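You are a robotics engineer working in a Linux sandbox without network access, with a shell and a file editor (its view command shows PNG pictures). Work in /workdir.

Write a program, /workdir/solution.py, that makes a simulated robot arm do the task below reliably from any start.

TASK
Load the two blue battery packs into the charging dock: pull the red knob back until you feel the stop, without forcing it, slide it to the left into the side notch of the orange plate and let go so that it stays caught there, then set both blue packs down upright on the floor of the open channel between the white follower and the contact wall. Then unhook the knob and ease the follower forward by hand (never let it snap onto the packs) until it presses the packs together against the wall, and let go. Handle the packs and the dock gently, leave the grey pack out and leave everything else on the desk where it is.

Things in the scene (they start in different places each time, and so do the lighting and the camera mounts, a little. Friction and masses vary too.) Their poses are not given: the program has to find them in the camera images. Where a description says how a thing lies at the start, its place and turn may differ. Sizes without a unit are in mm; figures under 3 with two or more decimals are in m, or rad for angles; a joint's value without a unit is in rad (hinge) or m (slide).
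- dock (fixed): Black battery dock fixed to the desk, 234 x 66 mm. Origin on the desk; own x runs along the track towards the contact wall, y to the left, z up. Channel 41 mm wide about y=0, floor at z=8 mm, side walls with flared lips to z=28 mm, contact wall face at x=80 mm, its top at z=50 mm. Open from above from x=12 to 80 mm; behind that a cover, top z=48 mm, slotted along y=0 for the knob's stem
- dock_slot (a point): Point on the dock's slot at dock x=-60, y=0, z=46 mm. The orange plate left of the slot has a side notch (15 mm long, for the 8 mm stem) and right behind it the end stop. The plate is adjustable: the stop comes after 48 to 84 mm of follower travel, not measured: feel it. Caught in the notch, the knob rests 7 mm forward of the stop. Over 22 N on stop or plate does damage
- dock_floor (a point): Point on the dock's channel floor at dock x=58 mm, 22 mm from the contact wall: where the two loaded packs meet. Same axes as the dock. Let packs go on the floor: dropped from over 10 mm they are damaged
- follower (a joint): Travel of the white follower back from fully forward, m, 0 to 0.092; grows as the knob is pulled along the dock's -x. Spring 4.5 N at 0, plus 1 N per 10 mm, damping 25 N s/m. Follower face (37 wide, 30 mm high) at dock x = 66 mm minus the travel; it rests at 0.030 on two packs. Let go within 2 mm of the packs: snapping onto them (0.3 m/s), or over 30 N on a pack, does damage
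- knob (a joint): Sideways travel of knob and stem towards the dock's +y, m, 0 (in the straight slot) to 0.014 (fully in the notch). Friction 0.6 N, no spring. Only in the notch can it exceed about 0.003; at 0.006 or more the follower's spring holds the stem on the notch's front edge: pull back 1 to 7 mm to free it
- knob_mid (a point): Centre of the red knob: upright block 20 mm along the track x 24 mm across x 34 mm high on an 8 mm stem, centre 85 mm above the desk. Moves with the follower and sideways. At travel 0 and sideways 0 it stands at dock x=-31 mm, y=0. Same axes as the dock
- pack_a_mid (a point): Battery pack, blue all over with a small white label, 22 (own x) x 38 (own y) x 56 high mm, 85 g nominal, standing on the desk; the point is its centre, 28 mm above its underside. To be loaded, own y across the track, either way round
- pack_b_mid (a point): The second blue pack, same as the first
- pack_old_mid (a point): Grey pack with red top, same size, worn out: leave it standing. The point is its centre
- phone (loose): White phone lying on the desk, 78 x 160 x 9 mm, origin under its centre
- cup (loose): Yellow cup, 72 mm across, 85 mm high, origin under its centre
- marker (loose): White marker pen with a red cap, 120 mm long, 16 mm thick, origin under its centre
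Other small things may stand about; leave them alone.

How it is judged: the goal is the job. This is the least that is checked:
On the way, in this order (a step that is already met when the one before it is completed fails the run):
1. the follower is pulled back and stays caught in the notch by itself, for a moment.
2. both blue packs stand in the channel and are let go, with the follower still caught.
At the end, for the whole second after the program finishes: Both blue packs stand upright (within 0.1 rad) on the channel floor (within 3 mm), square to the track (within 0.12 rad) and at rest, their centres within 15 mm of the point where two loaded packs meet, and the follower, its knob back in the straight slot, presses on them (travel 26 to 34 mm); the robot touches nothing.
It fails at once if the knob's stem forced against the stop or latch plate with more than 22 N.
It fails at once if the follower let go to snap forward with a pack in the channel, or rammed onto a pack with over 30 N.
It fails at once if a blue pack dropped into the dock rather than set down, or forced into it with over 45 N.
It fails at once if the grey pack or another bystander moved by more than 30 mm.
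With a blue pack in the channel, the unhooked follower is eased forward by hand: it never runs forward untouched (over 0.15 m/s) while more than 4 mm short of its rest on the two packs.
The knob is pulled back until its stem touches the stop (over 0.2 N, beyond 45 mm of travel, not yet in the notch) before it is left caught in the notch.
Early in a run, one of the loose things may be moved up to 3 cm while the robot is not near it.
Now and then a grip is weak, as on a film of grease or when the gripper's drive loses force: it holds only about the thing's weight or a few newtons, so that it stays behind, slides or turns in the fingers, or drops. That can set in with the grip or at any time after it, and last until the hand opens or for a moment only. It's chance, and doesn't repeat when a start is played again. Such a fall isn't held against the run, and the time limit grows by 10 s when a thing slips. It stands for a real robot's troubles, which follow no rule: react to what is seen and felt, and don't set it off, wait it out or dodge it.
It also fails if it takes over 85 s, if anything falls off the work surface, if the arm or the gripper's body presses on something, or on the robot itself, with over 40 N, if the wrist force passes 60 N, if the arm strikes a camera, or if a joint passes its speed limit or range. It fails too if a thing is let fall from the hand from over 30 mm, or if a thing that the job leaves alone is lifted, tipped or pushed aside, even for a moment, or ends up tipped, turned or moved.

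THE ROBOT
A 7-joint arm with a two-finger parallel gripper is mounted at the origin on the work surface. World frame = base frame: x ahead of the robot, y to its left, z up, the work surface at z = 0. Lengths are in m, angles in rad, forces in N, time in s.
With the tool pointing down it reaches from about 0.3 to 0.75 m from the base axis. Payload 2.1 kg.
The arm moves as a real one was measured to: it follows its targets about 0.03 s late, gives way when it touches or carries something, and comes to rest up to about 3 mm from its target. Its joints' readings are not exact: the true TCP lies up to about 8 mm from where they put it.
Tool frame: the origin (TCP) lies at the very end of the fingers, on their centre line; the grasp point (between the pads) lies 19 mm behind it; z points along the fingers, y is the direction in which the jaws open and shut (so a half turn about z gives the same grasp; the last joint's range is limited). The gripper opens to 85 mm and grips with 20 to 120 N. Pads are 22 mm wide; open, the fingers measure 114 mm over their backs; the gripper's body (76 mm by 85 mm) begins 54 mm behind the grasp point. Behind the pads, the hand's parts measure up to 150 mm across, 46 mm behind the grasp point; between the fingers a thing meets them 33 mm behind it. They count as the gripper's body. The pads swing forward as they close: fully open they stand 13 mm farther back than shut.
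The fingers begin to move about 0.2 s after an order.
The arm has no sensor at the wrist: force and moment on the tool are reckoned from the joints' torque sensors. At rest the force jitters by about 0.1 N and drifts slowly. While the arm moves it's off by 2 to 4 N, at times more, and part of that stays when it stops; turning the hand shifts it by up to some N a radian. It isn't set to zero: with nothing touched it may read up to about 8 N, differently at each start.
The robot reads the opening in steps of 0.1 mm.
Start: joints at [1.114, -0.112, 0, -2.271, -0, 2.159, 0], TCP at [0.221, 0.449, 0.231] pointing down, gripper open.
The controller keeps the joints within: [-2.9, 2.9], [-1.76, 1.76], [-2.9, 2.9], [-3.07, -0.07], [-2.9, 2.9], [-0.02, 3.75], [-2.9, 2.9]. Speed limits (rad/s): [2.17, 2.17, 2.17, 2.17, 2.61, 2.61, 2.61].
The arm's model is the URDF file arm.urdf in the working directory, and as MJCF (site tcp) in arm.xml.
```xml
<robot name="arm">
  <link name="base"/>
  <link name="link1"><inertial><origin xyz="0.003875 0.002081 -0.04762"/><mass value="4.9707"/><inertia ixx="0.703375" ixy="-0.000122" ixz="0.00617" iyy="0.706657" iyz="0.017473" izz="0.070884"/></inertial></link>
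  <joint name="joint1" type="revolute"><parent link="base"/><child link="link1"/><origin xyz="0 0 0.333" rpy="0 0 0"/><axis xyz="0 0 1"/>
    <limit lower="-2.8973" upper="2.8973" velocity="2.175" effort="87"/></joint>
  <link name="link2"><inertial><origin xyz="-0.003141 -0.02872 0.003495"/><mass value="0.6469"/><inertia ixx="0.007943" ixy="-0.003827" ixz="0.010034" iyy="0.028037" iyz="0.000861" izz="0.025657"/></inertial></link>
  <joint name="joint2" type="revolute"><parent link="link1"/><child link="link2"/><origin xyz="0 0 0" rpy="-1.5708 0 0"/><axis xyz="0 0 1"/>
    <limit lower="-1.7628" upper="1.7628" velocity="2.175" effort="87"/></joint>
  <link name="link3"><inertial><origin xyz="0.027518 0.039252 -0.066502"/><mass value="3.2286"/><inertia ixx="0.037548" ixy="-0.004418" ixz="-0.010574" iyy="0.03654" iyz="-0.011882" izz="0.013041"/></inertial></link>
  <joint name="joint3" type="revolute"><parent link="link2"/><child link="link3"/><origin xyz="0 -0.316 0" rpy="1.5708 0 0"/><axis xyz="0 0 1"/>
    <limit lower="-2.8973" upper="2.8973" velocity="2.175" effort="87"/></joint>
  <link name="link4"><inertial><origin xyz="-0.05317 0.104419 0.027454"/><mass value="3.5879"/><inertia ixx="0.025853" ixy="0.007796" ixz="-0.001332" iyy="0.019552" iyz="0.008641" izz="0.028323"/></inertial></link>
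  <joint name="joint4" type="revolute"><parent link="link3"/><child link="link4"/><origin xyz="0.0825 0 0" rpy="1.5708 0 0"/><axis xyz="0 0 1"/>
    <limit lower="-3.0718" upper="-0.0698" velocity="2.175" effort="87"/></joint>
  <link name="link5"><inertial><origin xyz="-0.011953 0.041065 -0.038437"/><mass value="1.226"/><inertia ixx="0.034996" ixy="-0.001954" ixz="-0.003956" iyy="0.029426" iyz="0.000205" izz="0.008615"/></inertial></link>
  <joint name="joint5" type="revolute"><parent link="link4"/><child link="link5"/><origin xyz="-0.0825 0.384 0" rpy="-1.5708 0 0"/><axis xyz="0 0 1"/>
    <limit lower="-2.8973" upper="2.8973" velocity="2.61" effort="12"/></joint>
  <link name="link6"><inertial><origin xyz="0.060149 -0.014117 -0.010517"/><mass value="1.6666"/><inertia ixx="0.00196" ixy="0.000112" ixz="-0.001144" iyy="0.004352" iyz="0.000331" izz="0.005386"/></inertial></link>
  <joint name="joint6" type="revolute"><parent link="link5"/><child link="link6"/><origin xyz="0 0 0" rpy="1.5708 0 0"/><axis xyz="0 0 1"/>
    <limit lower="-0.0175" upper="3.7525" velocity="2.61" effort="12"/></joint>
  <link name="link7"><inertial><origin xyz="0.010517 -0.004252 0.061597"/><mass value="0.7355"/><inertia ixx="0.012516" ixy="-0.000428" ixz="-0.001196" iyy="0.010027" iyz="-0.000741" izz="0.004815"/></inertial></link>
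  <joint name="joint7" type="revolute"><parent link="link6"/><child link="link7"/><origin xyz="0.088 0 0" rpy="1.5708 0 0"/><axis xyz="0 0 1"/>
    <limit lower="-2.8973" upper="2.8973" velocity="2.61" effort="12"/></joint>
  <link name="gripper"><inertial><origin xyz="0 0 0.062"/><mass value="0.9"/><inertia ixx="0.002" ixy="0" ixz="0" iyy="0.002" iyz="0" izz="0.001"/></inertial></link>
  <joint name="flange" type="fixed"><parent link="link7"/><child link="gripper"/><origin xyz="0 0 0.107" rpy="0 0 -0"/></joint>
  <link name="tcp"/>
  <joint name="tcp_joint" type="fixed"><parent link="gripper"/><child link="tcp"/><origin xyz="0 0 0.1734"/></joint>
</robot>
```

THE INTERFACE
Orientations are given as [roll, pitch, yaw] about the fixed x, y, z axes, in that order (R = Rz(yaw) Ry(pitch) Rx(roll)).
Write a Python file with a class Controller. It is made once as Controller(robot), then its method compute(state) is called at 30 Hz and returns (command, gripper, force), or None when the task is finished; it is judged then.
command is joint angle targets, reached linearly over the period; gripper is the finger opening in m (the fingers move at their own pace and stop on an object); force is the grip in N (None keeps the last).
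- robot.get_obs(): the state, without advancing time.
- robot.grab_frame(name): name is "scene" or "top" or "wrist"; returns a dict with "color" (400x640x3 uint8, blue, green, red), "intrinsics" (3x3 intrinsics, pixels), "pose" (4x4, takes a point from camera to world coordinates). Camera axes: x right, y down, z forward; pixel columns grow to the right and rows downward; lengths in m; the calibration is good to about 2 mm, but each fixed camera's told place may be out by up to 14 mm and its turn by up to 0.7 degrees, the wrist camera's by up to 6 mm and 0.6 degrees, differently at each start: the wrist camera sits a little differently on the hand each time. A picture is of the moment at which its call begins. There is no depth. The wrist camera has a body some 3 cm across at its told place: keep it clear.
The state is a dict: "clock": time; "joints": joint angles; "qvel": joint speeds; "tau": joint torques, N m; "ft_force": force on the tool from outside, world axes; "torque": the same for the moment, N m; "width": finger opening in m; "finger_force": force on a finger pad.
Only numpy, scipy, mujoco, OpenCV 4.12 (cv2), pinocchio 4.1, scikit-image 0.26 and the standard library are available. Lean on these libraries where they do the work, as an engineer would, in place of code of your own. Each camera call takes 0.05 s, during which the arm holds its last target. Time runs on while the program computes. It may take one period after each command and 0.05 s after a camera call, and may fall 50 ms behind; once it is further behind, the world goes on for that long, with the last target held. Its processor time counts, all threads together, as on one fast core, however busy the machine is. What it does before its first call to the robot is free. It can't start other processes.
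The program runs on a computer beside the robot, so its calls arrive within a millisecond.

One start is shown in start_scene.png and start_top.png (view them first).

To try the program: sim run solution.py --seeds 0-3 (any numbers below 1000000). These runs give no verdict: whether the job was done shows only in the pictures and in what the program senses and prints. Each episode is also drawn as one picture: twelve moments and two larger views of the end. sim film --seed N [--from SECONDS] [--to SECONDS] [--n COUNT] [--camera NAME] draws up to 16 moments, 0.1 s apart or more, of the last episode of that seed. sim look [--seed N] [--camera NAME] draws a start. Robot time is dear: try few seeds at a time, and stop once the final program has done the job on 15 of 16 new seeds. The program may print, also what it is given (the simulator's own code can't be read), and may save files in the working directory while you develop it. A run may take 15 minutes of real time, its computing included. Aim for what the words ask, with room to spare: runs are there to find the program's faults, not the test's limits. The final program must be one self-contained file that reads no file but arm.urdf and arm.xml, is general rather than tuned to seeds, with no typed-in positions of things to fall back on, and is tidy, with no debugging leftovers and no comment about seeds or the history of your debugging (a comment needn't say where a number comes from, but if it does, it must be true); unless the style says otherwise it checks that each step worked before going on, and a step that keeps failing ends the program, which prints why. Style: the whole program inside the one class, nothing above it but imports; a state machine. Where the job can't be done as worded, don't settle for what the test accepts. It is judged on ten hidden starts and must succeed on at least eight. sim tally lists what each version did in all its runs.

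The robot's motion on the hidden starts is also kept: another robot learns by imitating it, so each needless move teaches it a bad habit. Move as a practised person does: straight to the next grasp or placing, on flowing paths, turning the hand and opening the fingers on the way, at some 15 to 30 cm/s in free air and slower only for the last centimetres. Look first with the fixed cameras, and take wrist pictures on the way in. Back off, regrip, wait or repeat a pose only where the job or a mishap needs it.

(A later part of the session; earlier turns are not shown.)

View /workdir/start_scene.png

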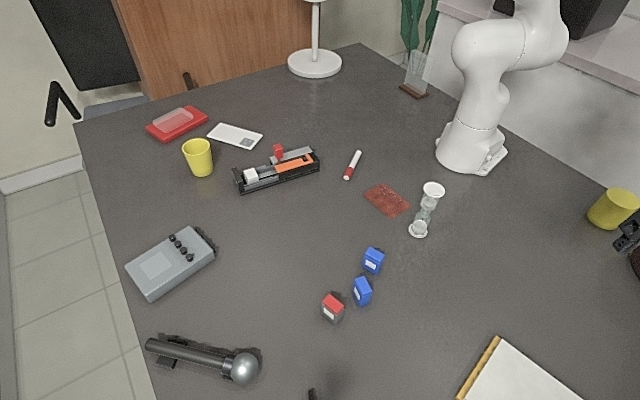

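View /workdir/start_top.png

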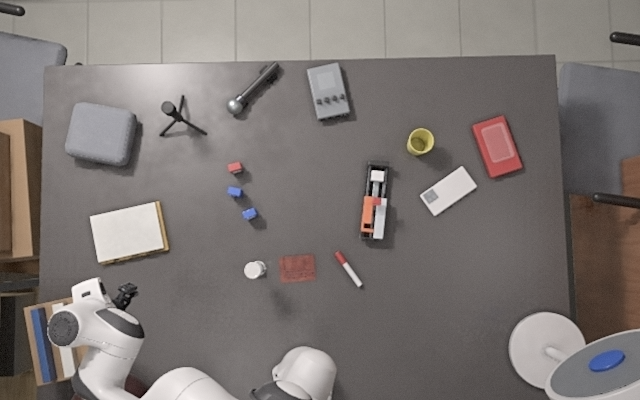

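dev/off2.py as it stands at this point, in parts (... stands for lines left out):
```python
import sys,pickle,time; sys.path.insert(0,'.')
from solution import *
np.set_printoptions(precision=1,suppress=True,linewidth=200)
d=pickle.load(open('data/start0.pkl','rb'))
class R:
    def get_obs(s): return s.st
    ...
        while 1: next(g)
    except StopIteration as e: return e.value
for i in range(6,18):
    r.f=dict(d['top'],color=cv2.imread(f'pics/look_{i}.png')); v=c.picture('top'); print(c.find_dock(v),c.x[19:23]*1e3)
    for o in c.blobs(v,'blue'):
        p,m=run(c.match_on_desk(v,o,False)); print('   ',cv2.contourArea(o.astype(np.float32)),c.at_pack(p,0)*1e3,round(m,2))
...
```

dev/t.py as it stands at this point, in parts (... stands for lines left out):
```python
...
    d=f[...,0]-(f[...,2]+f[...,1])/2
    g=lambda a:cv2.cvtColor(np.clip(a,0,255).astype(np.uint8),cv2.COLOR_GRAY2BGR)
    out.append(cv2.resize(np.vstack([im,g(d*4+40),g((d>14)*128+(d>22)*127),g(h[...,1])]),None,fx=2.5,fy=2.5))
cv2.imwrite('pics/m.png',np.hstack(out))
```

```bash
cd /workdir; cat > solution.py <<'E'
import itertools
from collections import deque

import cv2
import numpy as np
import pinocchio as pin
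from scipy.optimize import least_squares
from scipy.signal.windows import tukey
from scipy.spatial.transform import Rotation


class Controller:
    """Loads the two blue battery packs into the spring-loaded charging dock.

    Each state is a generator that yields once per control period and returns the next state
    (None ends the program). Without mishaps they run in this order:

        survey, reach_dock, locate_dock, take_knob, pull_to_stop, hook,
        (reach_pack, carry, align, set_down) for each pack,
        return_to_knob, take_knob, unhook, ease_forward, inspect

    The knob is gripped along the track, so that a finger and not friction holds the spring.
    The hand's path is a sum of smooth, overlapping moves of (x, y, z, yaw, pitch).
    """

    PERIOD = 1 / 30
    TRIES = 4

    # Layout of the estimate x that every wrist picture refines, and its spread at the start.
    JOINTS, MOUNT, SHAKE = slice(0, 7), slice(7, 13), slice(13, 19)
    DOCK, YAW, STOP, TRAVEL, SIDE, PACK = slice(19, 22), 21, 22, 23, 24, slice(25, 31)
    PRIOR = np.r_[[0.006] * 7, [0.003] * 3, [0.006] * 3, [0.0002] * 3, [0.0005] * 3,
                  0.03, 0.03, 0.1, 0.02, 0.0003, 0.0003, [0.01] * 6]
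    STANDING = np.array([0.02, 0.02, 0.0015, 0.005, 0.005, 0.3])
    IN_HAND = np.array([0.005, 0.0004, 0.005, 0.005, 0.1, 0.005])

    # Visible boxes at zero travel: centre, half size, edge radius, colour.
    PACK_HALF = np.array([0.011, 0.019, 0.028])
    PARTS = {
        "strip": ((-0.075, -0.0194, 0.0468), (0.0598, 0.0136, 0), 0, "white"),
        "plate": ((0.0202, 0.0189, 0.0464), (0.040, 0.0136, 0), 0, "orange"),
        "stop": ((-0.0398, 0.0143, 0.0464), (0.005, 0.0182, 0), 0, "orange"),
        "follower": ((0.051, 0, 0.025), (0.015, 0.0185, 0.015), 0.001, "white"),
        "knob": ((-0.031, 0, 0.086), (0.0098, 0.0118, 0.017), 0.0026, "red"),
        "pack": ((0, 0, 0), PACK_HALF, 0.0015, "blue")}
    DOCK_PARTS = ("strip", "plate", "stop", "follower", "knob")
    # Blue, green and red weights of the signal that falls at the edge of each colour.
    CONTRAST = {"white": (1, 0, 0), "orange": (-0.5, 0, 1), "red": (1, -2, 1), "blue": (2.5, -2.5, 0)}
    HSV_RANGES = {"white": [((0, 0, 130), (180, 45, 255))],
                  "orange": [((7, 60, 110), (20, 255, 255))],
                  "red": [((0, 45, 60), (5, 255, 255)), ((165, 45, 60), (180, 255, 255))]}
    CORNERS = np.array(list(itertools.product((-1, 1), repeat=3)))
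    COMPASS = np.array([np.cos(np.arange(24) * np.pi / 12), np.sin(np.arange(24) * np.pi / 12)])

    FLOOR_Z, WALL_X, FOLLOWER_X, KNOB_X = 0.008, 0.080, 0.066, -0.031
    LOADED_TRAVEL, NOTCH_PLAY, NOTCH_SIDE = 0.030, 0.007, 0.0125
    KNOB_GRASP_Z, CLEAR_Z, HIGH_Z = 0.075, 0.122, 0.15
    KNOB_WIDTH, KNOB_OPENING, PACK_OPENING = 0.0195, 0.040, 0.049
    KNOB_GRIP, PACK_GRIP, FIRM_GRIP = 30, 25, 60
    GIVE = 0.0006  # m by which the arm yields to 1 N along the track
    LATERAL, VERTICAL = [0, 1, 3, 4], [2]

    def __init__(self, robot):
        self.robot = robot
        self.model = pin.buildModelFromUrdf("arm.urdf")
        self.data = self.model.createData()
        self.tcp = self.model.getFrameId("tcp")
        self.profile = np.cumsum(tukey(401, 0.75))
        self.profile /= self.profile[-1]

        self.x, self.covariance = np.zeros(len(self.PRIOR)), np.diag(self.PRIOR ** 2)
        self.overview = self.first_sight = None
        self.packs, self.loaded, self.held = [], [], None

        self.state = self.q = self.goal = self.pose = None
        self.moves, self.time, self.joint_offsets = [], 0.0, np.zeros(7)
        self.forces, self.trail, self.commanded = deque(maxlen=2), deque(maxlen=4), deque(maxlen=2)
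        self.trim, self.trimming = np.zeros(5), True
        self.opening, self.grip, self.squeeze, self.slipped = 0.085, self.PACK_GRIP, 0.0, False
        self.tare = self.anchor = None

        self.attempts = {}
        self.step = self.survey()

    def compute(self, state):
        self.state = state
        self.forces.append(np.array(state["ft_force"]))
        self.trail.append(self.as_vector(self.tool()))
        if self.q is None:
            self.q = np.array(state["joints"])
            self.goal = self.pose = self.trail[-1]
        if state["finger_force"] < 0.8 * self.squeeze:
            self.grip, self.squeeze, self.slipped = self.FIRM_GRIP, 0.0, True
        while True:
            try:
                next(self.step)
                return self.advance(), self.opening, self.grip
            except StopIteration as finished:
                if finished.value is None:
                    return None
                self.step = finished.value()

    def retry(self, state, reason):
        """The state in which to mend a failed step, or None once it has failed too often."""
        self.attempts[reason] = self.attempts.get(reason, 0) + 1
        if self.attempts[reason] >= self.TRIES:
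            print(f"Giving up: {reason}.")
            return None
        print(f"Trying again: {reason}.")
        return state

    # ------------------------------------------------------------------ states: the job

    def survey(self):
        """Finds the dock and the packs roughly with the fixed cameras."""
        self.overview = self.picture("top")
        found = self.find_dock(self.overview)
        self.packs = self.find_standing_packs(self.overview)
        if not found or len(self.packs) != 2:
            view = self.picture("scene")
            found = found or self.find_dock(view)
            if len(self.packs) != 2:
                self.packs = self.find_standing_packs(view)
        if not found or len(self.packs) != 2:
            yield from self.wait(0.3)
            return self.retry(self.survey, "the dock and two blue packs are not all in view")
        self.first_sight = (self.dock().translation.copy(), [pack.translation.copy() for pack in self.packs])
        return self.reach_dock

    def reach_dock(self):
        """Flies to the knob. The hand's turn between the next two pictures reveals the camera mount."""
        hover = self.at_knob(self.CLEAR_Z)
        duration = self.duration(hover)
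        self.go(hover, duration, axes=[0, 1])
        self.go(hover, duration + 0.3, axes=[3, 4], delay=0.3)
        self.go(hover, 1.5, axes=self.VERTICAL, delay=duration - 0.8)
        yield from self.wait(duration - 0.45)
        return self.locate_dock

    def locate_dock(self):
        view = self.picture()
        self.find_dock(view)
        if not (yield from self.fit(view, {"strip": 20, "plate": 20})):
            yield from self.wait(0.4)
            return self.retry(self.locate_dock, "the wrist camera does not find the dock")
        self.go(self.at_knob(self.CLEAR_Z), 0.8)
        self.opening = self.KNOB_OPENING
        self.packs = [pin.SE3(pack.rotation, pack.translation + self.survey_error()) for pack in self.packs]
        return self.take_knob

    def take_knob(self):
        """Grips the knob from above and picks the step that its position calls for."""
        yield from self.until_left(0.4)
        if not (yield from self.look_at_knob()):
            yield from self.wait(0.3)
            return self.retry(self.take_knob, "the knob is not seen clearly")
        # A little behind centre, so that the first finger to touch does not press the stem on the plate.
        yield from self.descend(self.at_knob(self.KNOB_GRASP_Z, behind=0.001))
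        yield from self.close(self.KNOB_WIDTH, self.KNOB_GRIP)
        self.trimming = False
        self.anchor = self.in_dock(self.trail[-1]) + (self.x[self.TRAVEL], -self.x[self.SIDE], 0)
        if not self.has_knob():
            return self.retry(self.back_off_knob, "the fingers did not close on the knob")
        if self.x[self.SIDE] > 0.004:
            return self.hook if self.packs else self.unhook
        return self.pull_to_stop if self.packs else self.ease_forward

    def pull_to_stop(self):
        """Pulls briskly to just short of where the stop was seen, then feels for it."""
        stop = self.x[self.STOP]

        def excess():
            return self.pull() - self.spring(self.travel())

        def trouble():
            return excess() > 10 or not self.has_knob()

        def at_stop():
            return self.stalled(0) and self.travel() > stop - 0.003 and excess() > 1

        distance = stop - self.travel() + self.GIVE * self.spring(stop) - 0.010
        if distance > 0:
            self.shift(0.5 + 9 * distance, dx=-distance)
        yield from self.until_left(0.35, unless=trouble)
        felt = yield from self.creep((-0.015, 0, 0), 0.025, lambda: trouble() or at_stop())
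        if not (felt and self.has_knob() and abs(self.travel() - stop) < 0.004):
            return self.retry(self.rest_knob, "the knob did not reach the stop")
        return self.hook

    def hook(self):
        """Slides the knob into the notch and lets go once the notch has taken the spring's pull."""
        if self.pull() > self.spring(self.travel()):
            self.shift(0.3, dx=0.003)
        self.shift(0.6, dy=self.NOTCH_SIDE - self.side(), delay=0.1)
        yield from self.until_left(0.05)
        if self.pull() > 6:
            self.shift(0.55, dx=0.006)
        yield from self.until_left(0.35)
        resting = yield from self.unload(0.016)
        self.expect_knob()
        seen = yield from self.look_at_knob()
        if not (resting and seen and self.x[self.SIDE] > 0.007):
            return self.retry(self.rest_knob, "the knob is not caught in the notch")
        yield from self.let_go(self.PACK_OPENING)
        self.go(self.at_height(self.HIGH_Z), 0.85)
        self.packs.sort(key=lambda pack: np.linalg.norm(pack.translation[:2] - self.goal[:2]))
        return self.reach_pack

    def reach_pack(self):
        """Flies to the next standing pack, looks at it on the way down and grips its wide side."""
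        yield from self.until_left(0.5)
        hover = self.at_pack(0.052)
        duration = self.duration(np.r_[hover[:2], self.goal[2], hover[3:]])
        self.go(hover, duration, axes=self.LATERAL)
        self.go(hover, 0.9, axes=self.VERTICAL, delay=max(0, duration - 0.5))
        self.opening = self.PACK_OPENING
        yield from self.until_left(0.52)
        if not (yield from self.look_at_pack()):
            self.go(self.at_pack(0.052), 0.6)
            yield from self.until_left(0)
            if not (yield from self.look_at_pack()):
                return self.retry(self.search, "the pack does not stand where it was seen")
        yield from self.descend(self.at_pack(0.001))
        yield from self.take_pack(1)
        return self.carry

    def carry(self):
        """Lifts the pack over the other packs, and over the knob if that is in the way, to its slot."""
        hover = self.at_slot(0.078)
        path = np.linspace(self.goal[:2], hover[:2], 30)
        over_knob = np.linalg.norm(path - self.at_knob(0)[:2], axis=1).min() < 0.065
        self.go(self.at_slot(0.115) if over_knob else hover, 0.9, axes=self.VERTICAL)
        yield from self.until_left(0.45, unless=self.lost)
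        if not self.lost():
            self.go(hover, self.duration(hover), axes=self.LATERAL)
            yield from self.until_left(0.25, unless=self.lost)
        if self.lost():
            return self.retry(self.search, "the pack slipped out of the fingers")
        return self.align

    def align(self):
        """Measures the pack in the fingers and the dock in one picture."""
        self.slipped = False
        seen = yield from self.look_at_held_pack()
        if self.lost():
            return self.retry(self.search, "the pack slipped out of the fingers")
        if not seen:
            yield from self.wait(0.2)
            return self.retry(self.align, "the pack in the fingers is not seen clearly")
        if abs(self.held.inverse().translation[0]) > 0.005 or abs(self.at_slot(0)[4]) > 0.2:
            return self.retry(self.move_aside, "the pack has turned in the fingers")
        return self.set_down

    def set_down(self):
        """Lowers the pack until it meets the channel floor, lets go and checks that it stands."""
        short = yield from self.lower(self.at_slot(0), lambda: self.slipped)
        if self.lost():
            return self.retry(self.search, "the pack slipped out of the fingers")
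        if short > 0.004:
            if not self.slipped:
                self.go(self.at_height(self.goal[2] + 0.015), 0.5)
            yield from self.until_left(0)
            return self.retry(self.align, "the pack slipped or met something above the floor")
        self.packs[0] = self.slot(0)
        yield from self.let_go(self.PACK_OPENING)
        view = self.picture()
        self.go(self.at_height(self.CLEAR_Z), 0.9)
        if not ((yield from self.fit_standing(view, self.packs[0])) and self.is_loaded(self.packs[0])):
            yield from self.until_left(0.3)
            return self.retry(self.search, "the pack is not seen standing in the channel")
        return self.count_pack()

    def return_to_knob(self):
        yield from self.until_left(0.55)
        hover = self.at_knob(self.CLEAR_Z)
        self.go(hover, self.duration(hover))
        yield from self.wait(0.3)
        self.opening = self.KNOB_OPENING
        return self.take_knob

    def unhook(self):
        """Pulls the stem off the notch's front edge and slides it into the straight slot."""
        free = self.x[self.STOP] - self.NOTCH_PLAY + 0.001
        self.shift(0.4, dx=-0.005)
        yield from self.until_left(0.25)
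        yield from self.creep((-0.015, 0, 0), 0.012, lambda: self.travel() > free or not self.has_knob())
        self.shift(0.6, dy=-self.side())
        yield from self.until_left(0)
        self.expect_knob()
        if not ((yield from self.look_at_knob()) and self.x[self.SIDE] < 0.003):
            return self.retry(self.rest_knob, "the knob did not come out of the notch")
        return self.ease_forward

    def ease_forward(self):
        """Goes forward with the knob until the packs have taken the spring's pull, then lets go."""
        distance = self.travel() - self.LOADED_TRAVEL - 0.006
        if distance > 0:
            self.shift(0.6 + 18 * distance, dx=distance)
        yield from self.until_left(0.35, unless=lambda: self.pull() < -5)
        if not (yield from self.unload(0.03)):
            return self.retry(self.ease_forward, "the follower does not come to rest")
        self.expect_knob()
        yield from self.let_go(self.KNOB_OPENING)
        self.go(self.at_height(self.CLEAR_Z + 0.01), 0.75)
        return self.inspect

    def inspect(self):
        yield from self.until_left(0)
        view = self.picture()
        if not (yield from self.look_at_knob(view)):
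            return self.retry(self.inspect, "the knob is not seen clearly")
        if abs(self.x[self.TRAVEL] - self.LOADED_TRAVEL) > 0.003 or self.x[self.SIDE] > 0.003:
            return self.retry(self.take_knob, "the follower does not rest on two packs")
        tops = np.array(list(itertools.product(self.WALL_X - np.array([0.007, 0.015, 0.029, 0.037]),
                                               (-0.013, 0, 0.013), (self.FLOOR_Z + 2 * self.PACK_HALF[2],))))
        if self.sample(view, self.mask(view["image"], "blue"), self.dock(), tops).mean() < 180:
            print("Giving up: the follower is closed, but two upright packs are not seen in the channel.")
        else:
            print("Both packs are loaded.")
        return None

    # ------------------------------------------------------------------ states: after a mishap

    def rest_knob(self):
        """Eases the knob forward until something holds it, so that it is safe to let go."""
        yield from self.unload(0.14, speed=0.025)
        self.expect_knob()
        return self.back_off_knob

    def back_off_knob(self):
        yield from self.let_go(self.KNOB_OPENING)
        self.go(self.at_height(self.CLEAR_Z), 0.7)
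        return self.take_knob

    def search(self):
        """Finds a pack that has gone astray, however it lies, and decides how to get it back."""
        self.brake()
        if self.held is not None:
            self.packs[0] = pin.SE3(self.dock().rotation, np.r_[self.goal[:2], 0.02])
        yield from self.let_go(self.PACK_OPENING)
        self.go(self.at_height(max(self.HIGH_Z, self.goal[2])), 0.8)
        sights, sure = [], False
        for look in range(4):
            yield from self.until_left(0.4)
            self.opening = 0.085
            over = self.at_lookout(overhead=look == 0)
            self.go(over, self.duration(over))
            yield from self.until_left(0)
            yield from self.wait(0.2)
            view = self.picture()
            outline = self.stray_outline(view) if look else self.stray_outline(view, 0.15)
            if outline is None:
                self.spot_from_afar()
                continue
            if not self.is_clear(view, outline):
                self.packs[0].translation = self.on_plane(view, outline.mean(axis=0), 0.02)
                continue
            sights.append((view, outline))
            pack, resting = yield from self.match_any_pose(sights[-2:])
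            if pack is None:
                self.packs[0].translation = self.on_plane(view, outline.mean(axis=0), 0.02)
                continue
            self.packs[0], labelled = self.top_end_up(sights, pack)
            sure = len(sights) > 1 or (resting and (labelled or self.is_loaded(self.packs[0])))
            if sure:
                break
        if not sure:
            return self.retry(self.search, "the stray pack cannot be made out")
        pack = self.packs[0]
        if self.is_loaded(pack):
            return self.count_pack()
        if resting and pack.rotation[2, 2] < 0.9 and self.can_turn_up(pack):
            return self.turn_up
        return self.retrieve

    def retrieve(self):
        """Grips the stray pack from above, wherever the fingers find room beside it."""
        grasp, axis = self.plan_grasp(self.packs[0])
        if grasp is None:
            return self.retry(self.search, "the pack lies where the fingers cannot reach it")
        yield from self.approach(grasp, axis)
        yield from self.take_pack(axis)
        return self.carry if axis == 1 and self.packs[0].rotation[2, 2] > 0.99 else self.move_aside

    def move_aside(self):
        """Puts the held pack down on its lowest face, on a clear stretch of the desk."""
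        pitches = np.linspace(-np.pi / 4, np.pi / 4, 91)
        turns = [self.as_pose(np.r_[0, 0, 0, 0, pitch]).rotation @ self.held.rotation for pitch in pitches]
        level = int(np.argmax([np.abs(turn[2]).max() for turn in turns]))
        turn, (site, direction, _) = turns[level], self.best_clearing()
        yaw = self.nearest(direction - self.heading(turn), np.arctan2(site[1], site[0]))
        pack = pin.SE3(pin.rpy.rpyToMatrix(0, 0, yaw) @ turn, np.r_[site[:2], np.abs(turn[2]) @ self.PACK_HALF])
        target = self.as_vector(pack * self.held.inverse())
        self.go(self.at_height(self.HIGH_Z + 0.03), 1.0)
        yield from self.until_left(0.4, unless=self.lost)
        if not self.lost():
            self.go(target, self.duration(target), axes=self.LATERAL)
            yield from self.until_left(0.3, unless=self.lost)
        return (yield from self.put_on_desk(pack, target))

    def turn_up(self):
        """Gives the pack a quarter turn towards upright: grips it leaning one way, sets it down leaning the other."""
        pack = self.packs[0]
        yaw = self.heading(pack.rotation)
        azimuth = np.arctan2(pack.translation[1], pack.translation[0])
        yaw = azimuth + (yaw - azimuth + np.pi) % (2 * np.pi) - np.pi
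        along, across, _ = pin.rpy.rpyToMatrix(0, 0, yaw).T
        axis = int(np.abs(across @ pack.rotation).argmax())
        grasp = np.r_[(pack.translation + 0.004 * along)[:2], max(pack.translation[2], 0.0135), yaw, np.pi / 4]
        yield from self.approach(grasp, axis)
        yield from self.take_pack(axis)
        turn = pin.exp3(-np.pi / 2 * across) @ pack.rotation
        turned = pin.SE3(turn, np.r_[pack.translation[:2], np.abs(turn[2]) @ self.PACK_HALF])
        target = self.as_vector(turned * self.held.inverse())
        self.go(self.at_height(0.05), 0.8)
        self.go(target, self.duration(target), axes=self.LATERAL, delay=0.3)
        yield from self.until_left(0.2, unless=self.lost)
        return (yield from self.put_on_desk(turned, target))

    # ------------------------------------------------------------------ steps shared by the states

    def count_pack(self):
        self.loaded.append(self.packs.pop(0))
        return self.reach_pack if self.packs else self.return_to_knob

    def descend(self, grasp):
        """Goes down around a thing, centring on it before the fingers are beside it."""
        aside = np.linalg.norm((grasp - self.goal)[:2]) + 0.02 * abs(grasp[3] - self.goal[3])
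        self.go(grasp, max(0.4, 4 * np.sqrt(aside)), axes=self.LATERAL)
        if aside > 0.012:
            yield from self.until_left(0.35)
        self.go(grasp, self.duration(grasp) + 0.3, axes=self.VERTICAL)
        yield from self.until_left(0.27)

    def approach(self, grasp, axis):
        self.opening = 2 * self.PACK_HALF[axis] + 0.014
        above = grasp + (0, 0, 0.06, 0, 0)
        self.go(above, self.duration(above), axes=self.LATERAL)
        self.go(above, 0.8, axes=self.VERTICAL, delay=max(0, self.left() - 0.5))
        yield from self.until_left(0.3)
        yield from self.descend(grasp)

    def close(self, width, grip):
        """Shuts the fingers, slowly over the last millimetres, and zeroes the force just before they touch."""
        self.grip = grip
        for self.opening in np.linspace(width + 0.008, width - 0.003, 8):
            yield
        self.opening, self.tare = 0.0, self.force()
        for tick in range(30):
            before = self.state["width"]
            yield
            if tick > 6 and abs(self.state["width"] - before) < 0.0003:
                break
        self.squeeze, self.slipped = min(self.state["finger_force"], grip), False

    def let_go(self, opening):
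        gripped = self.state["width"]
        self.opening, self.squeeze, self.held = min(max(opening, gripped + 0.01), 0.085), 0.0, None
        for _ in range(15):
            if self.state["width"] > gripped + 0.003:
                break
            yield
        self.trimming = True

    def take_pack(self, axis):
        """Closes on the pack across the given one of its axes; the jaws centre and square it."""
        yield from self.close(2 * self.PACK_HALF[axis], self.PACK_GRIP)
        held = self.tool().inverse() * self.packs[0]
        across = held.rotation[:, axis]
        turn = Rotation.align_vectors([0, np.sign(across[1]), 0], across)[0].as_matrix() @ held.rotation
        self.held = pin.SE3(turn * (-1, -1, 1) if turn[0, 0] < 0 else turn, held.translation * (1, 0, 1))

    def lower(self, target, interrupted=lambda: False):
        """Lowers the held pack until it is felt to touch; returns how far above the target it stopped."""
        above = np.r_[target[:2], min(target[2] + 0.005, self.goal[2]), target[3:]]
        self.go(above, 0.35, axes=self.LATERAL)
        self.go(above, 0.35 + 3 * np.sqrt(self.goal[2] - above[2]), axes=self.VERTICAL)
        recent = deque(maxlen=15)

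        def touched():
            recent.append(self.force()[2])
            rise = recent[-1] - np.median(recent)
            near = self.trail[-1][2] < target[2] + 0.003
            return rise > (2.5 if near else 6) or (near and rise > 1.5 and self.stalled(2))

        def done():
            return touched() or self.lost() or (interrupted() and self.pose[2] > above[2])

        yield from self.until_left(0.25, unless=done)
        if self.left() > 0.25 and interrupted():
            self.brake()
        else:
            yield from self.creep((0, 0, -0.012), 0.0105, done)
        return self.trail[-1][2] - target[2]

    def put_on_desk(self, pack, target):
        if not self.lost():
            yield from self.lower(target)
        if self.lost():
            return self.retry(self.search, "the pack slipped out of the fingers")
        self.packs[0] = pack
        yield from self.let_go(self.state["width"] + 0.014)
        return self.search

    def creep(self, velocity, limit, done):
        """Moves slowly along the dock's axes until done() or the limit; returns whether it was done."""
        step = np.r_[self.dock().rotation @ velocity, 0, 0] * self.PERIOD
        for tick in range(1, round(limit / np.linalg.norm(step)) + 1):
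            if done():
                self.halt()
                return True
            self.goal = self.goal + step * min(1, tick / 4)
            yield
        return False

    def unload(self, limit, speed=0.018):
        """Moves the knob forward until it stops and the spring no longer pulls on the hand."""
        return (yield from self.creep((speed, 0, 0), limit,
                                      lambda: self.pull() < -5 or (self.pull() < 2.5 and self.stalled(0))))

    # ------------------------------------------------------------------ where things and the hand go

    def dock(self, x=None):
        px, py, yaw = (self.x if x is None else x)[self.DOCK]
        return pin.SE3(pin.rpy.rpyToMatrix(0, 0, yaw), np.array([px, py, 0]))

    def survey_error(self):
        return self.dock().translation - self.first_sight[0]

    def free_channel(self):
        """Rear and front end, in dock x, of the part of the channel that is still empty."""
        front = min([self.dock().actInv(pack.translation)[0] - self.PACK_HALF[0] for pack in self.loaded],
                    default=self.WALL_X)
        return self.FOLLOWER_X - self.x[self.TRAVEL], front

    def slot(self, height):
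        """Pose for the next pack, with the channel's spare length shared between the gaps."""
        rear, front = self.free_channel()
        gap = min(0.005, (front - rear - 2 * self.PACK_HALF[0] * len(self.packs)) / (len(self.packs) + 1))
        centre = np.array([front - gap - self.PACK_HALF[0], 0, self.FLOOR_Z + self.PACK_HALF[2] + height])
        return self.dock() * pin.SE3(np.eye(3), centre)

    def is_loaded(self, pack):
        """Whether the pack stands square on the channel floor and leaves room for the one to follow."""
        local = self.dock().inverse() * pack
        (x, y, z), (rear, front) = local.translation, self.free_channel()
        rear += (len(self.packs) - 1) * (2 * self.PACK_HALF[0] + 0.005)
        return (local.rotation[2, 2] > 0.99 and abs(local.rotation[1, 0]) < 0.15 and abs(y) < 0.004
                and abs(z - self.FLOOR_Z - self.PACK_HALF[2]) < 0.004 and rear + 0.009 < x < front - 0.007)

    def at_knob(self, z, behind=0.0):
        point = np.array([self.KNOB_X - self.x[self.TRAVEL] - behind, self.x[self.SIDE], z])
        return np.r_[self.dock() * point, self.x[self.YAW] - np.pi / 2, 0]

    def at_pack(self, height):
        pack = self.packs[0]
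        return np.r_[pack.translation + (0, 0, height), self.nearest(self.heading(pack.rotation), self.x[self.YAW]), 0]

    def at_slot(self, height):
        return self.as_vector(self.slot(height) * self.held.inverse())

    def at_height(self, z):
        return np.r_[self.goal[:2], z, self.goal[3:]]

    def at_lookout(self, overhead):
        """Hand pose with the camera straight over the pack, or aslant so that its label shows."""
        pack = self.packs[0]
        azimuth = np.arctan2(pack.translation[1], pack.translation[0])
        yaw = np.clip(self.goal[3], azimuth - 2, azimuth + 2)
        if not overhead and abs(pack.rotation[2, 0]) < 0.7:
            yaw = self.nearest(np.arctan2(pack.rotation[1, 0], pack.rotation[0, 0]), azimuth)
        ahead = (0.06 if overhead else -0.01) * np.array([np.cos(yaw), np.sin(yaw)])
        return np.r_[pack.translation[:2] + ahead, self.HIGH_Z + 0.01, yaw, 0]

    @staticmethod
    def heading(rotation):
        """Direction of a lying pack's top end, or of a standing pack's own x axis."""
        x, y, _ = rotation[:, 2 if abs(rotation[2, 2]) < 0.7 else 0]
        return np.arctan2(y, x)

    @staticmethod
    def nearest(yaw, reference):
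        return reference + (yaw - reference + np.pi / 2) % np.pi - np.pi / 2

    @staticmethod
    def as_vector(pose):
        _, pitch, yaw = pin.rpy.matrixToRpy(pose.rotation)
        return np.r_[pose.translation, yaw, pitch]

    @staticmethod
    def as_pose(vector):
        return pin.SE3(pin.rpy.rpyToMatrix(np.pi, vector[4], vector[3]), np.array(vector[:3], float))

    # ------------------------------------------------------------------ room on the desk

    def room(self, points):
        """Distance from points on the desk to the nearest thing, the current pack aside."""
        view = self.overview
        to_camera = view["told"].inverse()
        outlines = cv2.Canny(view["image"], 30, 80)
        for centre in self.project(view, to_camera, np.array(self.first_sight[1])):
            cv2.circle(outlines, centre.round().astype(int), 13, 0, cv2.FILLED)
        metres = cv2.distanceTransform(255 - outlines, cv2.DIST_L2, 3) * view["told"].translation[2] / view["K"][0, 0]
        room = self.sample(view, metres, pin.SE3(np.eye(3), -self.survey_error()), points * (1, 1, 0) + (0, 0, 0.03))
        for pack in self.packs[1:]:
            room = np.minimum(room, np.linalg.norm((points - pack.translation)[..., :2], axis=-1) - 0.022)
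        return room

    def room_to_lean(self, sites, directions):
        """Least room along the stretch of desk that the hand passes over when it turns a pack up."""
        along = np.c_[np.cos(directions), np.sin(directions), np.zeros(len(sites))]
        return self.room(sites[:, None] + np.linspace(-0.17, 0.15, 17)[:, None] * along[:, None]).min(axis=1)

    def best_clearing(self):
        radius, azimuth, skew = np.array(list(itertools.product(
            np.arange(0.44, 0.63, 0.02), np.arange(-0.7, 0.8, 0.05), (-0.3, 0, 0.3)))).T
        sites = np.c_[radius * np.cos(azimuth), radius * np.sin(azimuth), np.zeros(len(radius))]
        directions = azimuth + np.pi / 2 + skew
        room = np.minimum(self.room_to_lean(sites, directions), self.room_to_lean(sites, directions + np.pi))
        best = np.argmax(np.minimum(room, 0.09) - 0.04 * np.linalg.norm(sites[:, :2] - self.goal[:2], axis=1))
        return sites[best], directions[best], room[best]

    def can_turn_up(self, pack):
        x, y, _ = pack.translation
        direction = self.heading(pack.rotation)
        reachable = 0.42 < np.hypot(x, y) < 0.65 and abs(np.cos(direction - np.arctan2(y, x))) < 0.45
        room = self.room_to_lean(pack.translation[None], np.array([direction]))[0]
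        return reachable and room > min(0.07, self.best_clearing()[2] - 0.015)

    def highest_under(self, points):
        """Top of the highest thing below any of the points."""
        x, y, _ = ((points - self.dock().translation) @ self.dock().rotation).T
        knob, face = self.KNOB_X - self.x[self.TRAVEL], self.FOLLOWER_X - self.x[self.TRAVEL]
        blocks = [(-0.143, 0.095, 0.035, 0.028), (-0.143, 0.012, 0.035, 0.048), (self.WALL_X, 0.095, 0.035, 0.050),
                  (face - 0.03, face, 0.019, 0.040), (knob - 0.02, knob + 0.02, 0.035, 0.102)]
        if self.loaded:
            blocks.append((self.free_channel()[1], self.WALL_X, 0.019, 0.064))
        tops = [top for rear, front, half, top in blocks if np.any((x > rear) & (x < front) & (np.abs(y) < half))]
        off_dock = (np.abs(y) > 0.06) | (np.abs(x + 0.024) > 0.145)
        return max(tops + [0.06 * np.any(off_dock & (self.room(points) < 0.004))])

    def plan_grasp(self, pack):
        """The grasp from above that reaches furthest down the pack, and the pack's axis across the jaws."""
        best, plan = 0.005, (None, None)
        centre, top = pack.translation, pack.translation[2] + np.abs(pack.rotation[2]) @ self.PACK_HALF
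        for axis, enough in ((1, 0.018), (0, 0.016), (2, 0.014)):
            across = pack.rotation[:, axis]
            if abs(across[2]) > 0.5:
                continue
            yaw = self.nearest(np.arctan2(across[1], across[0]) + np.pi / 2, np.arctan2(centre[1], centre[0]))
            fingers = np.array([(x, side * (self.PACK_HALF[axis] + y), 0) for x in (-0.011, 0, 0.011)
                                for side in (-1, 1) for y in (0.004, 0.013, 0.022)])
            z = max(self.highest_under(centre + fingers @ pin.rpy.rpyToMatrix(0, 0, yaw).T) + 0.005, top - 0.027)
            if min(top - z, enough) > best:
                best, plan = min(top - z, enough), (np.r_[centre[:2], z, yaw, 0], axis)
        return plan

    # ------------------------------------------------------------------ motion

    def go(self, goal, duration, axes=range(5), delay=0.0):
        """Adds a move that takes the given axes to the goal, on top of the moves under way."""
        change = np.zeros(5)
        change[axes] = (goal - self.goal)[axes]
        self.goal = self.goal + change
        self.moves.append((change, self.time + delay, duration))

    def shift(self, duration, dx=0.0, dy=0.0, delay=0.0):
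        self.go(self.goal + np.r_[self.dock().rotation @ (dx, dy, 0), 0, 0], duration, delay=delay)

    def halt(self):
        self.goal, self.moves = self.pose, []

    def brake(self, duration=0.3):
        """Replaces the moves under way by the second half of one that matches the present speed."""
        velocity = (self.commanded[-1] - self.commanded[0]) / self.PERIOD
        change = 2 * duration * velocity / (np.diff(self.profile).max() * (len(self.profile) - 1))
        self.goal, self.moves = self.pose + change / 2, [(change, self.time - duration, 2 * duration)]

    def duration(self, goal):
        change = np.abs(goal - self.goal)
        distance = np.linalg.norm(change[:3])
        return max(distance / 0.19, 2.2 * np.sqrt(distance), change[3] / 1.15, change[4] / 0.65, 0.4)

    def left(self):
        return max([start + duration - self.time for _, start, duration in self.moves], default=0)

    def until_left(self, seconds, unless=lambda: False):
        while self.left() > seconds and not unless():
            yield

    def wait(self, seconds):
        for _ in range(round(seconds / self.PERIOD)):
            yield

    def advance(self):
        """Steps along the path by one period and returns the joint targets."""
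        self.time += self.PERIOD
        self.moves = [move for move in self.moves if self.time < move[1] + move[2]]
        self.pose = self.goal.copy()
        phases = np.linspace(0, 1, len(self.profile))
        for change, start, duration in self.moves:
            self.pose -= change * (1 - np.interp((self.time - start) / duration, phases, self.profile))
        if self.trimming and self.commanded and np.linalg.norm((self.pose - self.commanded[0])[:2]) < 0.001:
            self.trim[:2] = np.clip(self.trim[:2] + 0.08 * (self.commanded[0] - self.trail[-1])[:2], -0.003, 0.003)
        self.commanded.append(self.pose)
        self.joint_offsets += 0.15 * (self.x[self.JOINTS] - self.joint_offsets)
        q = self.inverse(self.as_pose(self.pose + self.trim), self.q + self.joint_offsets) - self.joint_offsets
        change = np.clip(q, self.model.lowerPositionLimit + 0.04, self.model.upperPositionLimit - 0.04) - self.q
        self.q = self.q + change / max(1, np.max(np.abs(change) / (0.8 * self.model.velocityLimit * self.PERIOD)))
        return self.q.copy()

    def forward(self, q):
        pin.forwardKinematics(self.model, self.data, q)
        return pin.updateFramePlacement(self.model, self.data, self.tcp).copy()

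    def inverse(self, target, q):
        """Joint angles near q for a tool pose; the third joint, the spare one, stays put."""
        q, driven = q.copy(), [0, 1, 3, 4, 5, 6]
        for _ in range(3):
            error = pin.log6(self.forward(q).inverse() * target).vector
            jacobian = pin.computeFrameJacobian(self.model, self.data, q, self.tcp)[:, driven]
            q[driven] += np.linalg.solve(jacobian.T @ jacobian + 1e-4 * np.eye(6), jacobian.T @ error)
        return q

    # ------------------------------------------------------------------ what the arm feels

    def tool(self):
        return self.forward(self.state["joints"] + self.joint_offsets)

    def in_dock(self, vector):
        return self.dock().actInv(vector[:3])

    def force(self):
        return self.dock().rotation.T @ np.mean(self.forces, axis=0)

    def pull(self):
        return (self.force() - self.tare)[0]

    def travel(self):
        """Travel of the gripped knob; the spring keeps it on the front finger even if the grip yields."""
        return (self.anchor - self.in_dock(self.trail[-1]))[0] - max(0, self.state["width"] - self.KNOB_WIDTH) / 2

    def side(self):
        return (self.in_dock(self.trail[-1]) - self.anchor)[1]

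    @staticmethod
    def spring(travel):
        return 4.5 + 100 * travel

    def stalled(self, axis):
        return abs((self.in_dock(self.trail[-1]) - self.in_dock(self.trail[0]))[axis]) < 0.0004

    def has_knob(self):
        return abs(self.state["width"] - self.KNOB_WIDTH) < 0.004

    def lost(self):
        return self.state["width"] < 2 * np.abs(self.held.rotation[1]) @ self.PACK_HALF - 0.006

    # ------------------------------------------------------------------ looking at things

    def expect_knob(self):
        self.x[self.TRAVEL], self.x[self.SIDE] = self.travel(), self.side()
        self.forget([self.TRAVEL, self.SIDE], 0.005)

    def look_at_knob(self, view=None):
        """Refines the dock and the knob; a knob that is not where it should be is sought along the track."""
        view, needed = view or self.picture(), {"plate": 15, "knob": 4}
        if (yield from self.fit(view, needed)):
            return True
        for outline in sorted(self.blobs(view, "red"), key=len, reverse=True):
            x, y, _ = self.dock().actInv(self.on_plane(view, (outline.min(axis=0) + outline.max(axis=0)) / 2, 0.088))
            if -0.01 < self.KNOB_X - x < 0.095 and -0.01 < y < 0.025:
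                self.x[self.TRAVEL], self.x[self.SIDE] = self.KNOB_X - x, y
                self.forget([self.TRAVEL, self.SIDE], 0.01)
                return (yield from self.fit(view, needed))
        return False

    def look_at_pack(self):
        """Refines the pose of the next standing pack, which may have been moved since it was seen."""
        view = self.picture()
        outline = self.stray_outline(view, 0.055, beside=self.loaded)
        if outline is None:
            return False
        pack, misfit = self.match_standing(view, outline)
        if misfit < 2.5 and (yield from self.fit_standing(view, pack, least=28)):
            return True
        if (yield from self.fit_standing(view, self.packs[0], least=28)):
            return True
        self.packs[0].translation = pack.translation
        return False

    def fit_standing(self, view, pack, least=20):
        if not (yield from self.fit(view, {"pack": least}, pack, dock_too=False)):
            return False
        self.packs[0] = self.displaced(pack, self.x[self.PACK])
        return True

    def look_at_held_pack(self):
        view, held = self.picture(), self.held
        if not (yield from self.fit(view, {"pack": 38}, held, in_hand=True)):
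            lens = self.lens(view, self.x).inverse()
            centre = self.project(view, lens, held.translation)
            outline = min(self.blobs(view, "blue"), default=None,
                          key=lambda outline: np.linalg.norm(outline.mean(axis=0) - centre))
            if outline is None:
                return False
            starts = [self.displaced(held, np.r_[0, 0, 0.01, 0, pitch, 0]) for pitch in (-0.5, 0, 0.5)]
            held, _ = self.match([(view, lens, outline)], starts, [0, 2, 4])
            if not (yield from self.fit(view, {"pack": 25}, held, in_hand=True)):
                return False
        self.held = self.displaced(held, self.x[self.PACK])
        return True

    def stray_outline(self, view, within=0.5, beside=None):
        """The blue outline nearest to where the current pack should be, the other pack blanked out."""
        mask, to_camera = self.mask(view["image"], "blue"), self.camera(view, self.x).inverse()
        for pack in self.loaded + self.packs[1:] if beside is None else beside:
            margin = 0.002 if "mount" in view and self.loaded else 0.012
            if (to_camera * pack).translation[2] > 0.08:
                uv = self.project(view, to_camera * pack, self.CORNERS * (self.PACK_HALF + margin))
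                cv2.fillConvexPoly(mask, cv2.convexHull(uv.round().astype(np.int32)), 0)

        def distance(outline):
            return np.linalg.norm((self.on_plane(view, outline.mean(axis=0), 0.028) - self.packs[0].translation)[:2])

        outline = min(self.outlines(view, mask), key=distance, default=None)
        return outline if outline is not None and distance(outline) < within else None

    def spot_from_afar(self):
        for name in ("scene", "top"):
            view = self.picture(name)
            outline = self.stray_outline(view, 0.35)
            if outline is not None:
                point = self.on_plane(view, outline.mean(axis=0), 0.02)
                if 0.3 < np.hypot(*point[:2]) < 0.76:
                    self.packs[0].translation = point
                    return

    def is_clear(self, view, outline):
        """Whether an outline is cut neither by the picture's border nor by the fingers."""
        fingers = self.project(view, self.lens(view, self.x).inverse(), np.array([-0.011, 0, -0.013]))[1]
        return outline.min() > 2 and outline[:, 0].max() < view["image"].shape[1] - 3 and outline[:, 1].max() < fingers

    def top_end_up(self, sights, pack):
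        """Turns the pose so that its z axis points to the end away from the label; tells if that was seen."""
        evidence = 0.0
        for view, _ in sights:
            eye = pack.actInv(self.camera(view, self.x).translation)
            if (abs(eye[0]) - self.PACK_HALF[0]) / np.linalg.norm(eye) > 0.15:
                spots = np.array([[(np.sign(eye[0]) * self.PACK_HALF[0], y, z) for y in (-0.006, 0, 0.006)]
                                  for z in (0.010, -0.010)])
                upper, lower = self.sample(view, self.blueness(view["image"]), pack, spots).mean(axis=1)
                evidence += upper - lower
        labelled = abs(evidence) > 12
        believed = self.packs[0].rotation[:, 2] @ pack.rotation[:, 2]
        if (evidence if labelled else believed) < 0:
            pack = pin.SE3(pack.rotation * (1, -1, -1), pack.translation)
        return pack, labelled

    # ------------------------------------------------------------------ rough poses from colour patches

    def find_dock(self, view):
        """Tries all turns about each orange patch for the one at which the dock's parts show their colours."""
        masks = {colour: self.mask(view["image"], colour) for colour in self.HSV_RANGES}
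        spread = np.array(list(itertools.product((-0.75, -0.25, 0.25, 0.75), (-0.5, 0.5), (1,))))
        yaws = np.arange(-np.pi, np.pi, 0.04)
        turns = Rotation.from_rotvec(np.outer(yaws, (0, 0, 1))).as_matrix()
        best, found, x = 0.6, False, self.x.copy()
        for outline in self.outlines(view, masks["orange"]):
            centre = self.on_plane(view, (outline.min(axis=0) + outline.max(axis=0)) / 2, 0.046)
            if not 0.25 < np.hypot(*centre[:2]) < 0.85:
                continue
            for x[self.STOP] in np.arange(0.048, 0.085, 0.006):
                origins = centre - turns @ (0.008 - x[self.STOP], 0.017, 0.046)
                score = 0
                for part in self.DOCK_PARTS:
                    middle, half, _, colour = self.PARTS[part]
                    points = origins[:, None] + (middle + spread * half + self.part_offset(part, x)) @ turns.swapaxes(1, 2)
                    hits = self.sample(view, masks[colour], pin.SE3.Identity(), points)
                    score += hits.mean(axis=1) / 255 / len(self.DOCK_PARTS)
                if score.max() > best:
                    best, found = score.max(), True
                    tied = np.flatnonzero(score > best - 0.01)
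                    i = tied[len(tied) // 2]
                    self.x[self.DOCK], self.x[self.STOP] = (*origins[i, :2], yaws[i]), x[self.STOP]
        return found

    def find_standing_packs(self, view):
        near = [outline for outline in self.blobs(view, "blue")
                if 0.3 < np.linalg.norm(self.on_plane(view, outline.mean(axis=0), 0.028)[:2]) < 0.8]
        matches = sorted((self.match_standing(view, outline) for outline in near), key=lambda match: match[1])
        return [pack for pack, misfit in matches[:2] if misfit < 2.5]

    def match(self, sights, starts, free):
        """The pack pose whose silhouettes best span the outlines, and its misfit in pixels."""
        corners = self.CORNERS * (self.PACK_HALF - 0.0005)
        colour_bleed = 1.3
        extents = np.concatenate([(outline @ self.COMPASS).max(axis=0) - colour_bleed for _, _, outline in sights])

        def posed(values, start):
            change = np.zeros(6)
            change[free] = values
            return self.displaced(start, change * (0.01, 0.01, 0.01, 0.4, 0.4, 0.4))

        def misfit(values, start):
            pose = posed(values, start)
            return np.concatenate([(self.project(view, to_camera * pose, corners) @ self.COMPASS).max(axis=0)
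                                   for view, to_camera, _ in sights]) - extents

        fits = [(least_squares(misfit, np.zeros(len(free)), args=(start,), max_nfev=2 * len(free)), start)
                for start in starts]
        result, start = min(fits, key=lambda fit: fit[0].cost)
        return posed(result.x, start), np.sqrt(np.mean(result.fun ** 2))

    def resting_poses(self, view, outline, roll, pitch, floor=0.0):
        turn = pin.rpy.rpyToMatrix(roll, pitch, 0)
        centre = self.on_plane(view, (outline.min(axis=0) + outline.max(axis=0)) / 2,
                               floor + np.abs(turn[2]) @ self.PACK_HALF)
        return [pin.SE3(pin.rpy.rpyToMatrix(roll, pitch, yaw), centre) for yaw in (-1, 0, 1)]

    def match_standing(self, view, outline):
        sight = (view, self.camera(view, self.x).inverse(), outline)
        return self.match([sight], self.resting_poses(view, outline, 0, 0), [0, 1, 5])

    def match_any_pose(self, sights):
        """Pose of a pack that may stand, lie or lean (None if nothing fits), and whether it rests on a face."""
        view, outline = sights[-1]
        sights = [(view, self.camera(view, self.x).inverse(), outline) for view, outline in sights]
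        x, y, _ = self.dock().actInv(self.on_plane(view, outline.mean(axis=0), 0.04))
        floor = self.FLOOR_Z if abs(y) < 0.02 and 0 < x < self.WALL_X else 0.0
        starts, matches = [], []
        for roll, pitch in ((0, 0), (0, np.pi / 2), (np.pi / 2, 0)):
            matches.append(self.match(sights, self.resting_poses(view, outline, roll, pitch, floor), [0, 1, 5]))
            starts += [self.displaced(matches[-1][0], np.r_[0, 0, 0.015, tilt, 0])
                       for tilt in ((0.4, 0), (-0.4, 0), (0, 0.4), (0, -0.4))]
            yield
        pack, misfit = min(matches, key=lambda match: match[1])
        if misfit < 1.3:
            return pack, True
        matches = []
        for start in starts:
            matches.append(self.match(sights, [start], list(range(6))))
            yield
        leaning, leaning_misfit = min(matches, key=lambda match: match[1])
        if misfit < min(2.5, 1.6 * leaning_misfit):
            return pack, True
        return leaning if leaning_misfit < 3 else None, False

    # ------------------------------------------------------------------ fine poses from edges

    def edges(self, view, part, pose, reach):
        """Points on a part's silhouette, their normals in the picture, and where along these the edge is seen."""
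        centre, half, radius, colour = self.PARTS[part]
        corners = centre + self.CORNERS * (np.array(half) - radius)
        uv, eye = self.project(view, pose, corners), pose.inverse().translation
        ring = cv2.convexHull(uv.astype(np.float32), returnPoints=False).ravel()
        points, normals = [np.empty((0, 3))], [np.empty((0, 2))]
        for a, b in zip(ring, np.roll(ring, -1)):
            length = np.linalg.norm(uv[b] - uv[a])
            often_hidden = part in ("follower", "knob") and self.CORNERS[[a, b], 2].min() < 0
            if length < 8 or often_hidden:
                continue
            outward = np.cross(corners[b] - eye, corners[a] - eye)
            along = np.linspace(3 / length, 1 - 3 / length, int(np.clip(length / 4, 2, 20)))[:, None]
            points.append(corners[a] + along * (corners[b] - corners[a]) + radius * outward / np.linalg.norm(outward))
            normals.append(np.tile((uv[b] - uv[a])[::-1] * (1, -1) / length, (len(along), 1)))
        points, normals = np.vstack(points), np.vstack(normals)
        if not len(points):
            return points, normals, np.empty(0)
        uv = self.project(view, pose, points)
        steps = np.arange(-reach - 2, reach + 2.1, 0.5)
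        grid = (uv[:, None] + steps[:, None] * normals[:, None]).astype(np.float32)
        lines = cv2.remap(view["image"], grid, None, cv2.INTER_LINEAR, borderMode=cv2.BORDER_REPLICATE)
        drop = -np.gradient(lines @ np.array(self.CONTRAST[colour], float), axis=1)
        inside = np.roll(self.mask(lines, colour) > 0, 4, axis=1)
        score = (drop * inside * np.exp(-0.5 * (steps / reach) ** 2))[:, 4:-4]
        around = score.argmax(axis=1)[:, None] + np.arange(1, 8)
        found = np.average(steps[around], weights=np.take_along_axis(drop, around, 1).clip(1e-3) ** 2, axis=1)
        good = (score.max(axis=1) > 4) & np.all((uv > 4) & (uv < np.array(view["image"].shape[1::-1]) - 5), axis=1)
        return points[good], normals[good], ((uv * normals).sum(axis=1) + found)[good]

    def fit(self, view, needed, pack=None, in_hand=False, dock_too=True):
        """Iterated Kalman update of the estimate from the edges in a wrist picture.

        It is kept only if each part in `needed` ends up with that many edge points within a pixel.
        """
        parts = self.DOCK_PARTS * dock_too + ("pack",) * (pack is not None)
        self.x[self.SHAKE] = self.x[self.PACK] = 0
        self.forget(self.SHAKE, self.PRIOR[self.SHAKE])
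        self.forget(self.PACK, self.IN_HAND if in_hand else self.STANDING)
        root = np.linalg.cholesky(self.covariance)

        def poses(z):
            x = self.x + root @ z
            to_camera = self.camera(view, x).inverse()
            dock, parent = to_camera * self.dock(x), self.lens(view, x).inverse() if in_hand else to_camera
            return [parent * self.displaced(pack, x[self.PACK]) if part == "pack"
                    else dock * pin.SE3(np.eye(3), self.part_offset(part, x)) for part in parts]

        def errors(z):
            return [(self.project(view, pose, points) * normals).sum(axis=1) - seen
                    for pose, (points, normals, seen) in zip(poses(z), marks)]

        z = np.zeros(len(self.x))
        for reach in (10, 5, 2.5):
            marks = [self.edges(view, part, pose, reach) for part, pose in zip(parts, poses(z))]
            error = np.concatenate(errors(z))
            jacobian = np.array([np.concatenate(errors(z + step)) - error for step in 1e-4 * np.eye(len(z))]).T / 1e-4
            linear = error - jacobian @ z
            for scale in np.geomspace(reach, 0.5, 6):
                weight = 1 / (1 + ((linear + jacobian @ z) / scale) ** 2)
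                information = np.eye(len(z)) + jacobian.T @ (jacobian * weight[:, None])
                z = -np.linalg.solve(information, jacobian.T @ (weight * linear))
            if reach == 5:
                yield
        view["inliers"] = {part: np.sum(np.abs(error) < 1) for part, error in zip(parts, errors(z))}
        if any(view["inliers"][part] < count for part, count in needed.items()):
            return False
        self.x, self.covariance = self.x + root @ z, root @ np.linalg.solve(information, root.T)
        return True

    def forget(self, index, spread):
        index = np.arange(len(self.x))[index]
        self.covariance[index, :] = self.covariance[:, index] = 0
        self.covariance[index, index] = np.square(spread)

    def part_offset(self, part, x):
        back = {"strip": 0, "plate": x[self.STOP], "stop": x[self.STOP]}.get(part, x[self.TRAVEL])
        return np.array([-back, x[self.SIDE] if part == "knob" else 0, 0])

    @staticmethod
    def displaced(pose, change):
        return pin.SE3(pin.exp3(change[3:]) @ pose.rotation, pose.translation + change[:3])

    # ------------------------------------------------------------------ cameras

    def picture(self, name="wrist"):
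        joints = np.array(self.robot.get_obs()["joints"])
        frame = self.robot.grab_frame(name)
        view = {"image": cv2.GaussianBlur(frame["color"], (0, 0), 0.7), "K": np.array(frame["intrinsics"]),
                "told": pin.SE3(np.array(frame["pose"]))}
        if name == "wrist":
            view.update(joints=joints, mount=self.forward(joints).inverse() * view["told"])
        return view

    def lens(self, view, x):
        """The wrist camera's pose on the hand."""
        return view["mount"] * pin.exp6(x[self.MOUNT] + x[self.SHAKE])

    def camera(self, view, x):
        if "mount" not in view:
            return view["told"]
        return self.forward(view["joints"] + x[self.JOINTS]) * self.lens(view, x)

    @staticmethod
    def project(view, pose, points):
        rays = (points @ pose.rotation.T + pose.translation) @ view["K"].T
        return rays[..., :2] / rays[..., 2:]

    def on_plane(self, view, pixel, z):
        camera = self.camera(view, self.x)
        ray = camera.rotation @ np.linalg.solve(view["K"], np.r_[pixel, 1])
        return camera.translation + ray * (z - camera.translation[2]) / ray[2]

    def sample(self, view, layer, frame, points):
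        """Values of a one-channel layer of the picture at points given in a frame of the world."""
        uv = self.project(view, self.camera(view, self.x).inverse() * frame, points).astype(np.float32)
        return cv2.remap(layer, uv.reshape(-1, *uv.shape[-2:]), None, cv2.INTER_LINEAR).reshape(uv.shape[:-1])

    @staticmethod
    def blueness(image):
        return cv2.subtract(image[..., 0], image[..., 1])

    def mask(self, image, colour):
        if colour == "blue":
            return cv2.inRange(self.blueness(image), 20, 255)
        hsv = cv2.cvtColor(image, cv2.COLOR_BGR2HSV)
        return sum(cv2.inRange(hsv, low, high) for low, high in self.HSV_RANGES[colour])

    @staticmethod
    def outlines(view, mask):
        contours, _ = cv2.findContours(mask, cv2.RETR_EXTERNAL, cv2.CHAIN_APPROX_NONE)
        least = 300 if "mount" in view else 40
        return [contour[:, 0].astype(float) for contour in contours if cv2.contourArea(contour) > least]

    def blobs(self, view, colour):
        return self.outlines(view, self.mask(view["image"], colour))
E
cat > dev/off2.py <<'E'
import sys,pickle,time; sys.path.insert(0,'.')
from solution import *
np.set_printoptions(precision=0,suppress=True,linewidth=200)
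d=pickle.load(open('data/start0.pkl','rb'))
class R:
    def get_obs(s): return s.st
    def grab_frame(s,n): return s.f
r=R(); r.st=d['st']; ims=[]
for i in range(6,66):
    c=Controller(r); r.f=dict(d['top'],color=cv2.imread(f'pics/look_{i}.png')); v=c.picture('top'); t=time.process_time(); ok=c.find_dock(v); c.packs=c.find_standing_packs(v); t=time.process_time()-t
    c.overview=v; c.first_sight=(c.dock().translation.copy(),[p.translation.copy() for p in c.packs]); c.goal=np.r_[c.packs[0].translation,0,0]
    site,di,room=c.best_clearing()
    reds=[c.on_plane(v,o.mean(0),.056) for o in c.blobs(v,'red')]
    dm=min(np.linalg.norm((p.translation-q)[:2]) for p in c.packs for q in reds+[k.translation for k in c.packs if k is not p])
    print(i-6,ok,c.x[19:23]*1e3,[np.r_[p.translation[:2],c.heading(p.rotation)]*1e3 for p in c.packs],[round(float(c.match_standing(v,o)[1]),1) for o in c.blobs(v,'blue')],'near %.0f'%(dm*1e3),'room %.0f'%(room*1e3),'%.0fms'%(t*1e3))
    if len(ims)<9:
        im=v['image'].copy(); im[cv2.Canny(im,30,80)>0]=(0,255,0); u=c.project(v,v['told'].inverse(),site+np.outer([-.17,.17],[np.cos(di),np.sin(di),0])).astype(int); cv2.line(im,u[0],u[1],(0,0,255),2); ims.append(im)
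cv2.imwrite('pics/m.png',np.vstack([np.hstack(ims[i:i+3]) for i in (0,3,6)]))
r.f=d['scene']; v=c.picture('scene'); print(c.find_dock(v),c.x[19:23]*1e3,[p.translation*1e3 for p in c.find_standing_packs(v)])
E
python dev/off2.py
```

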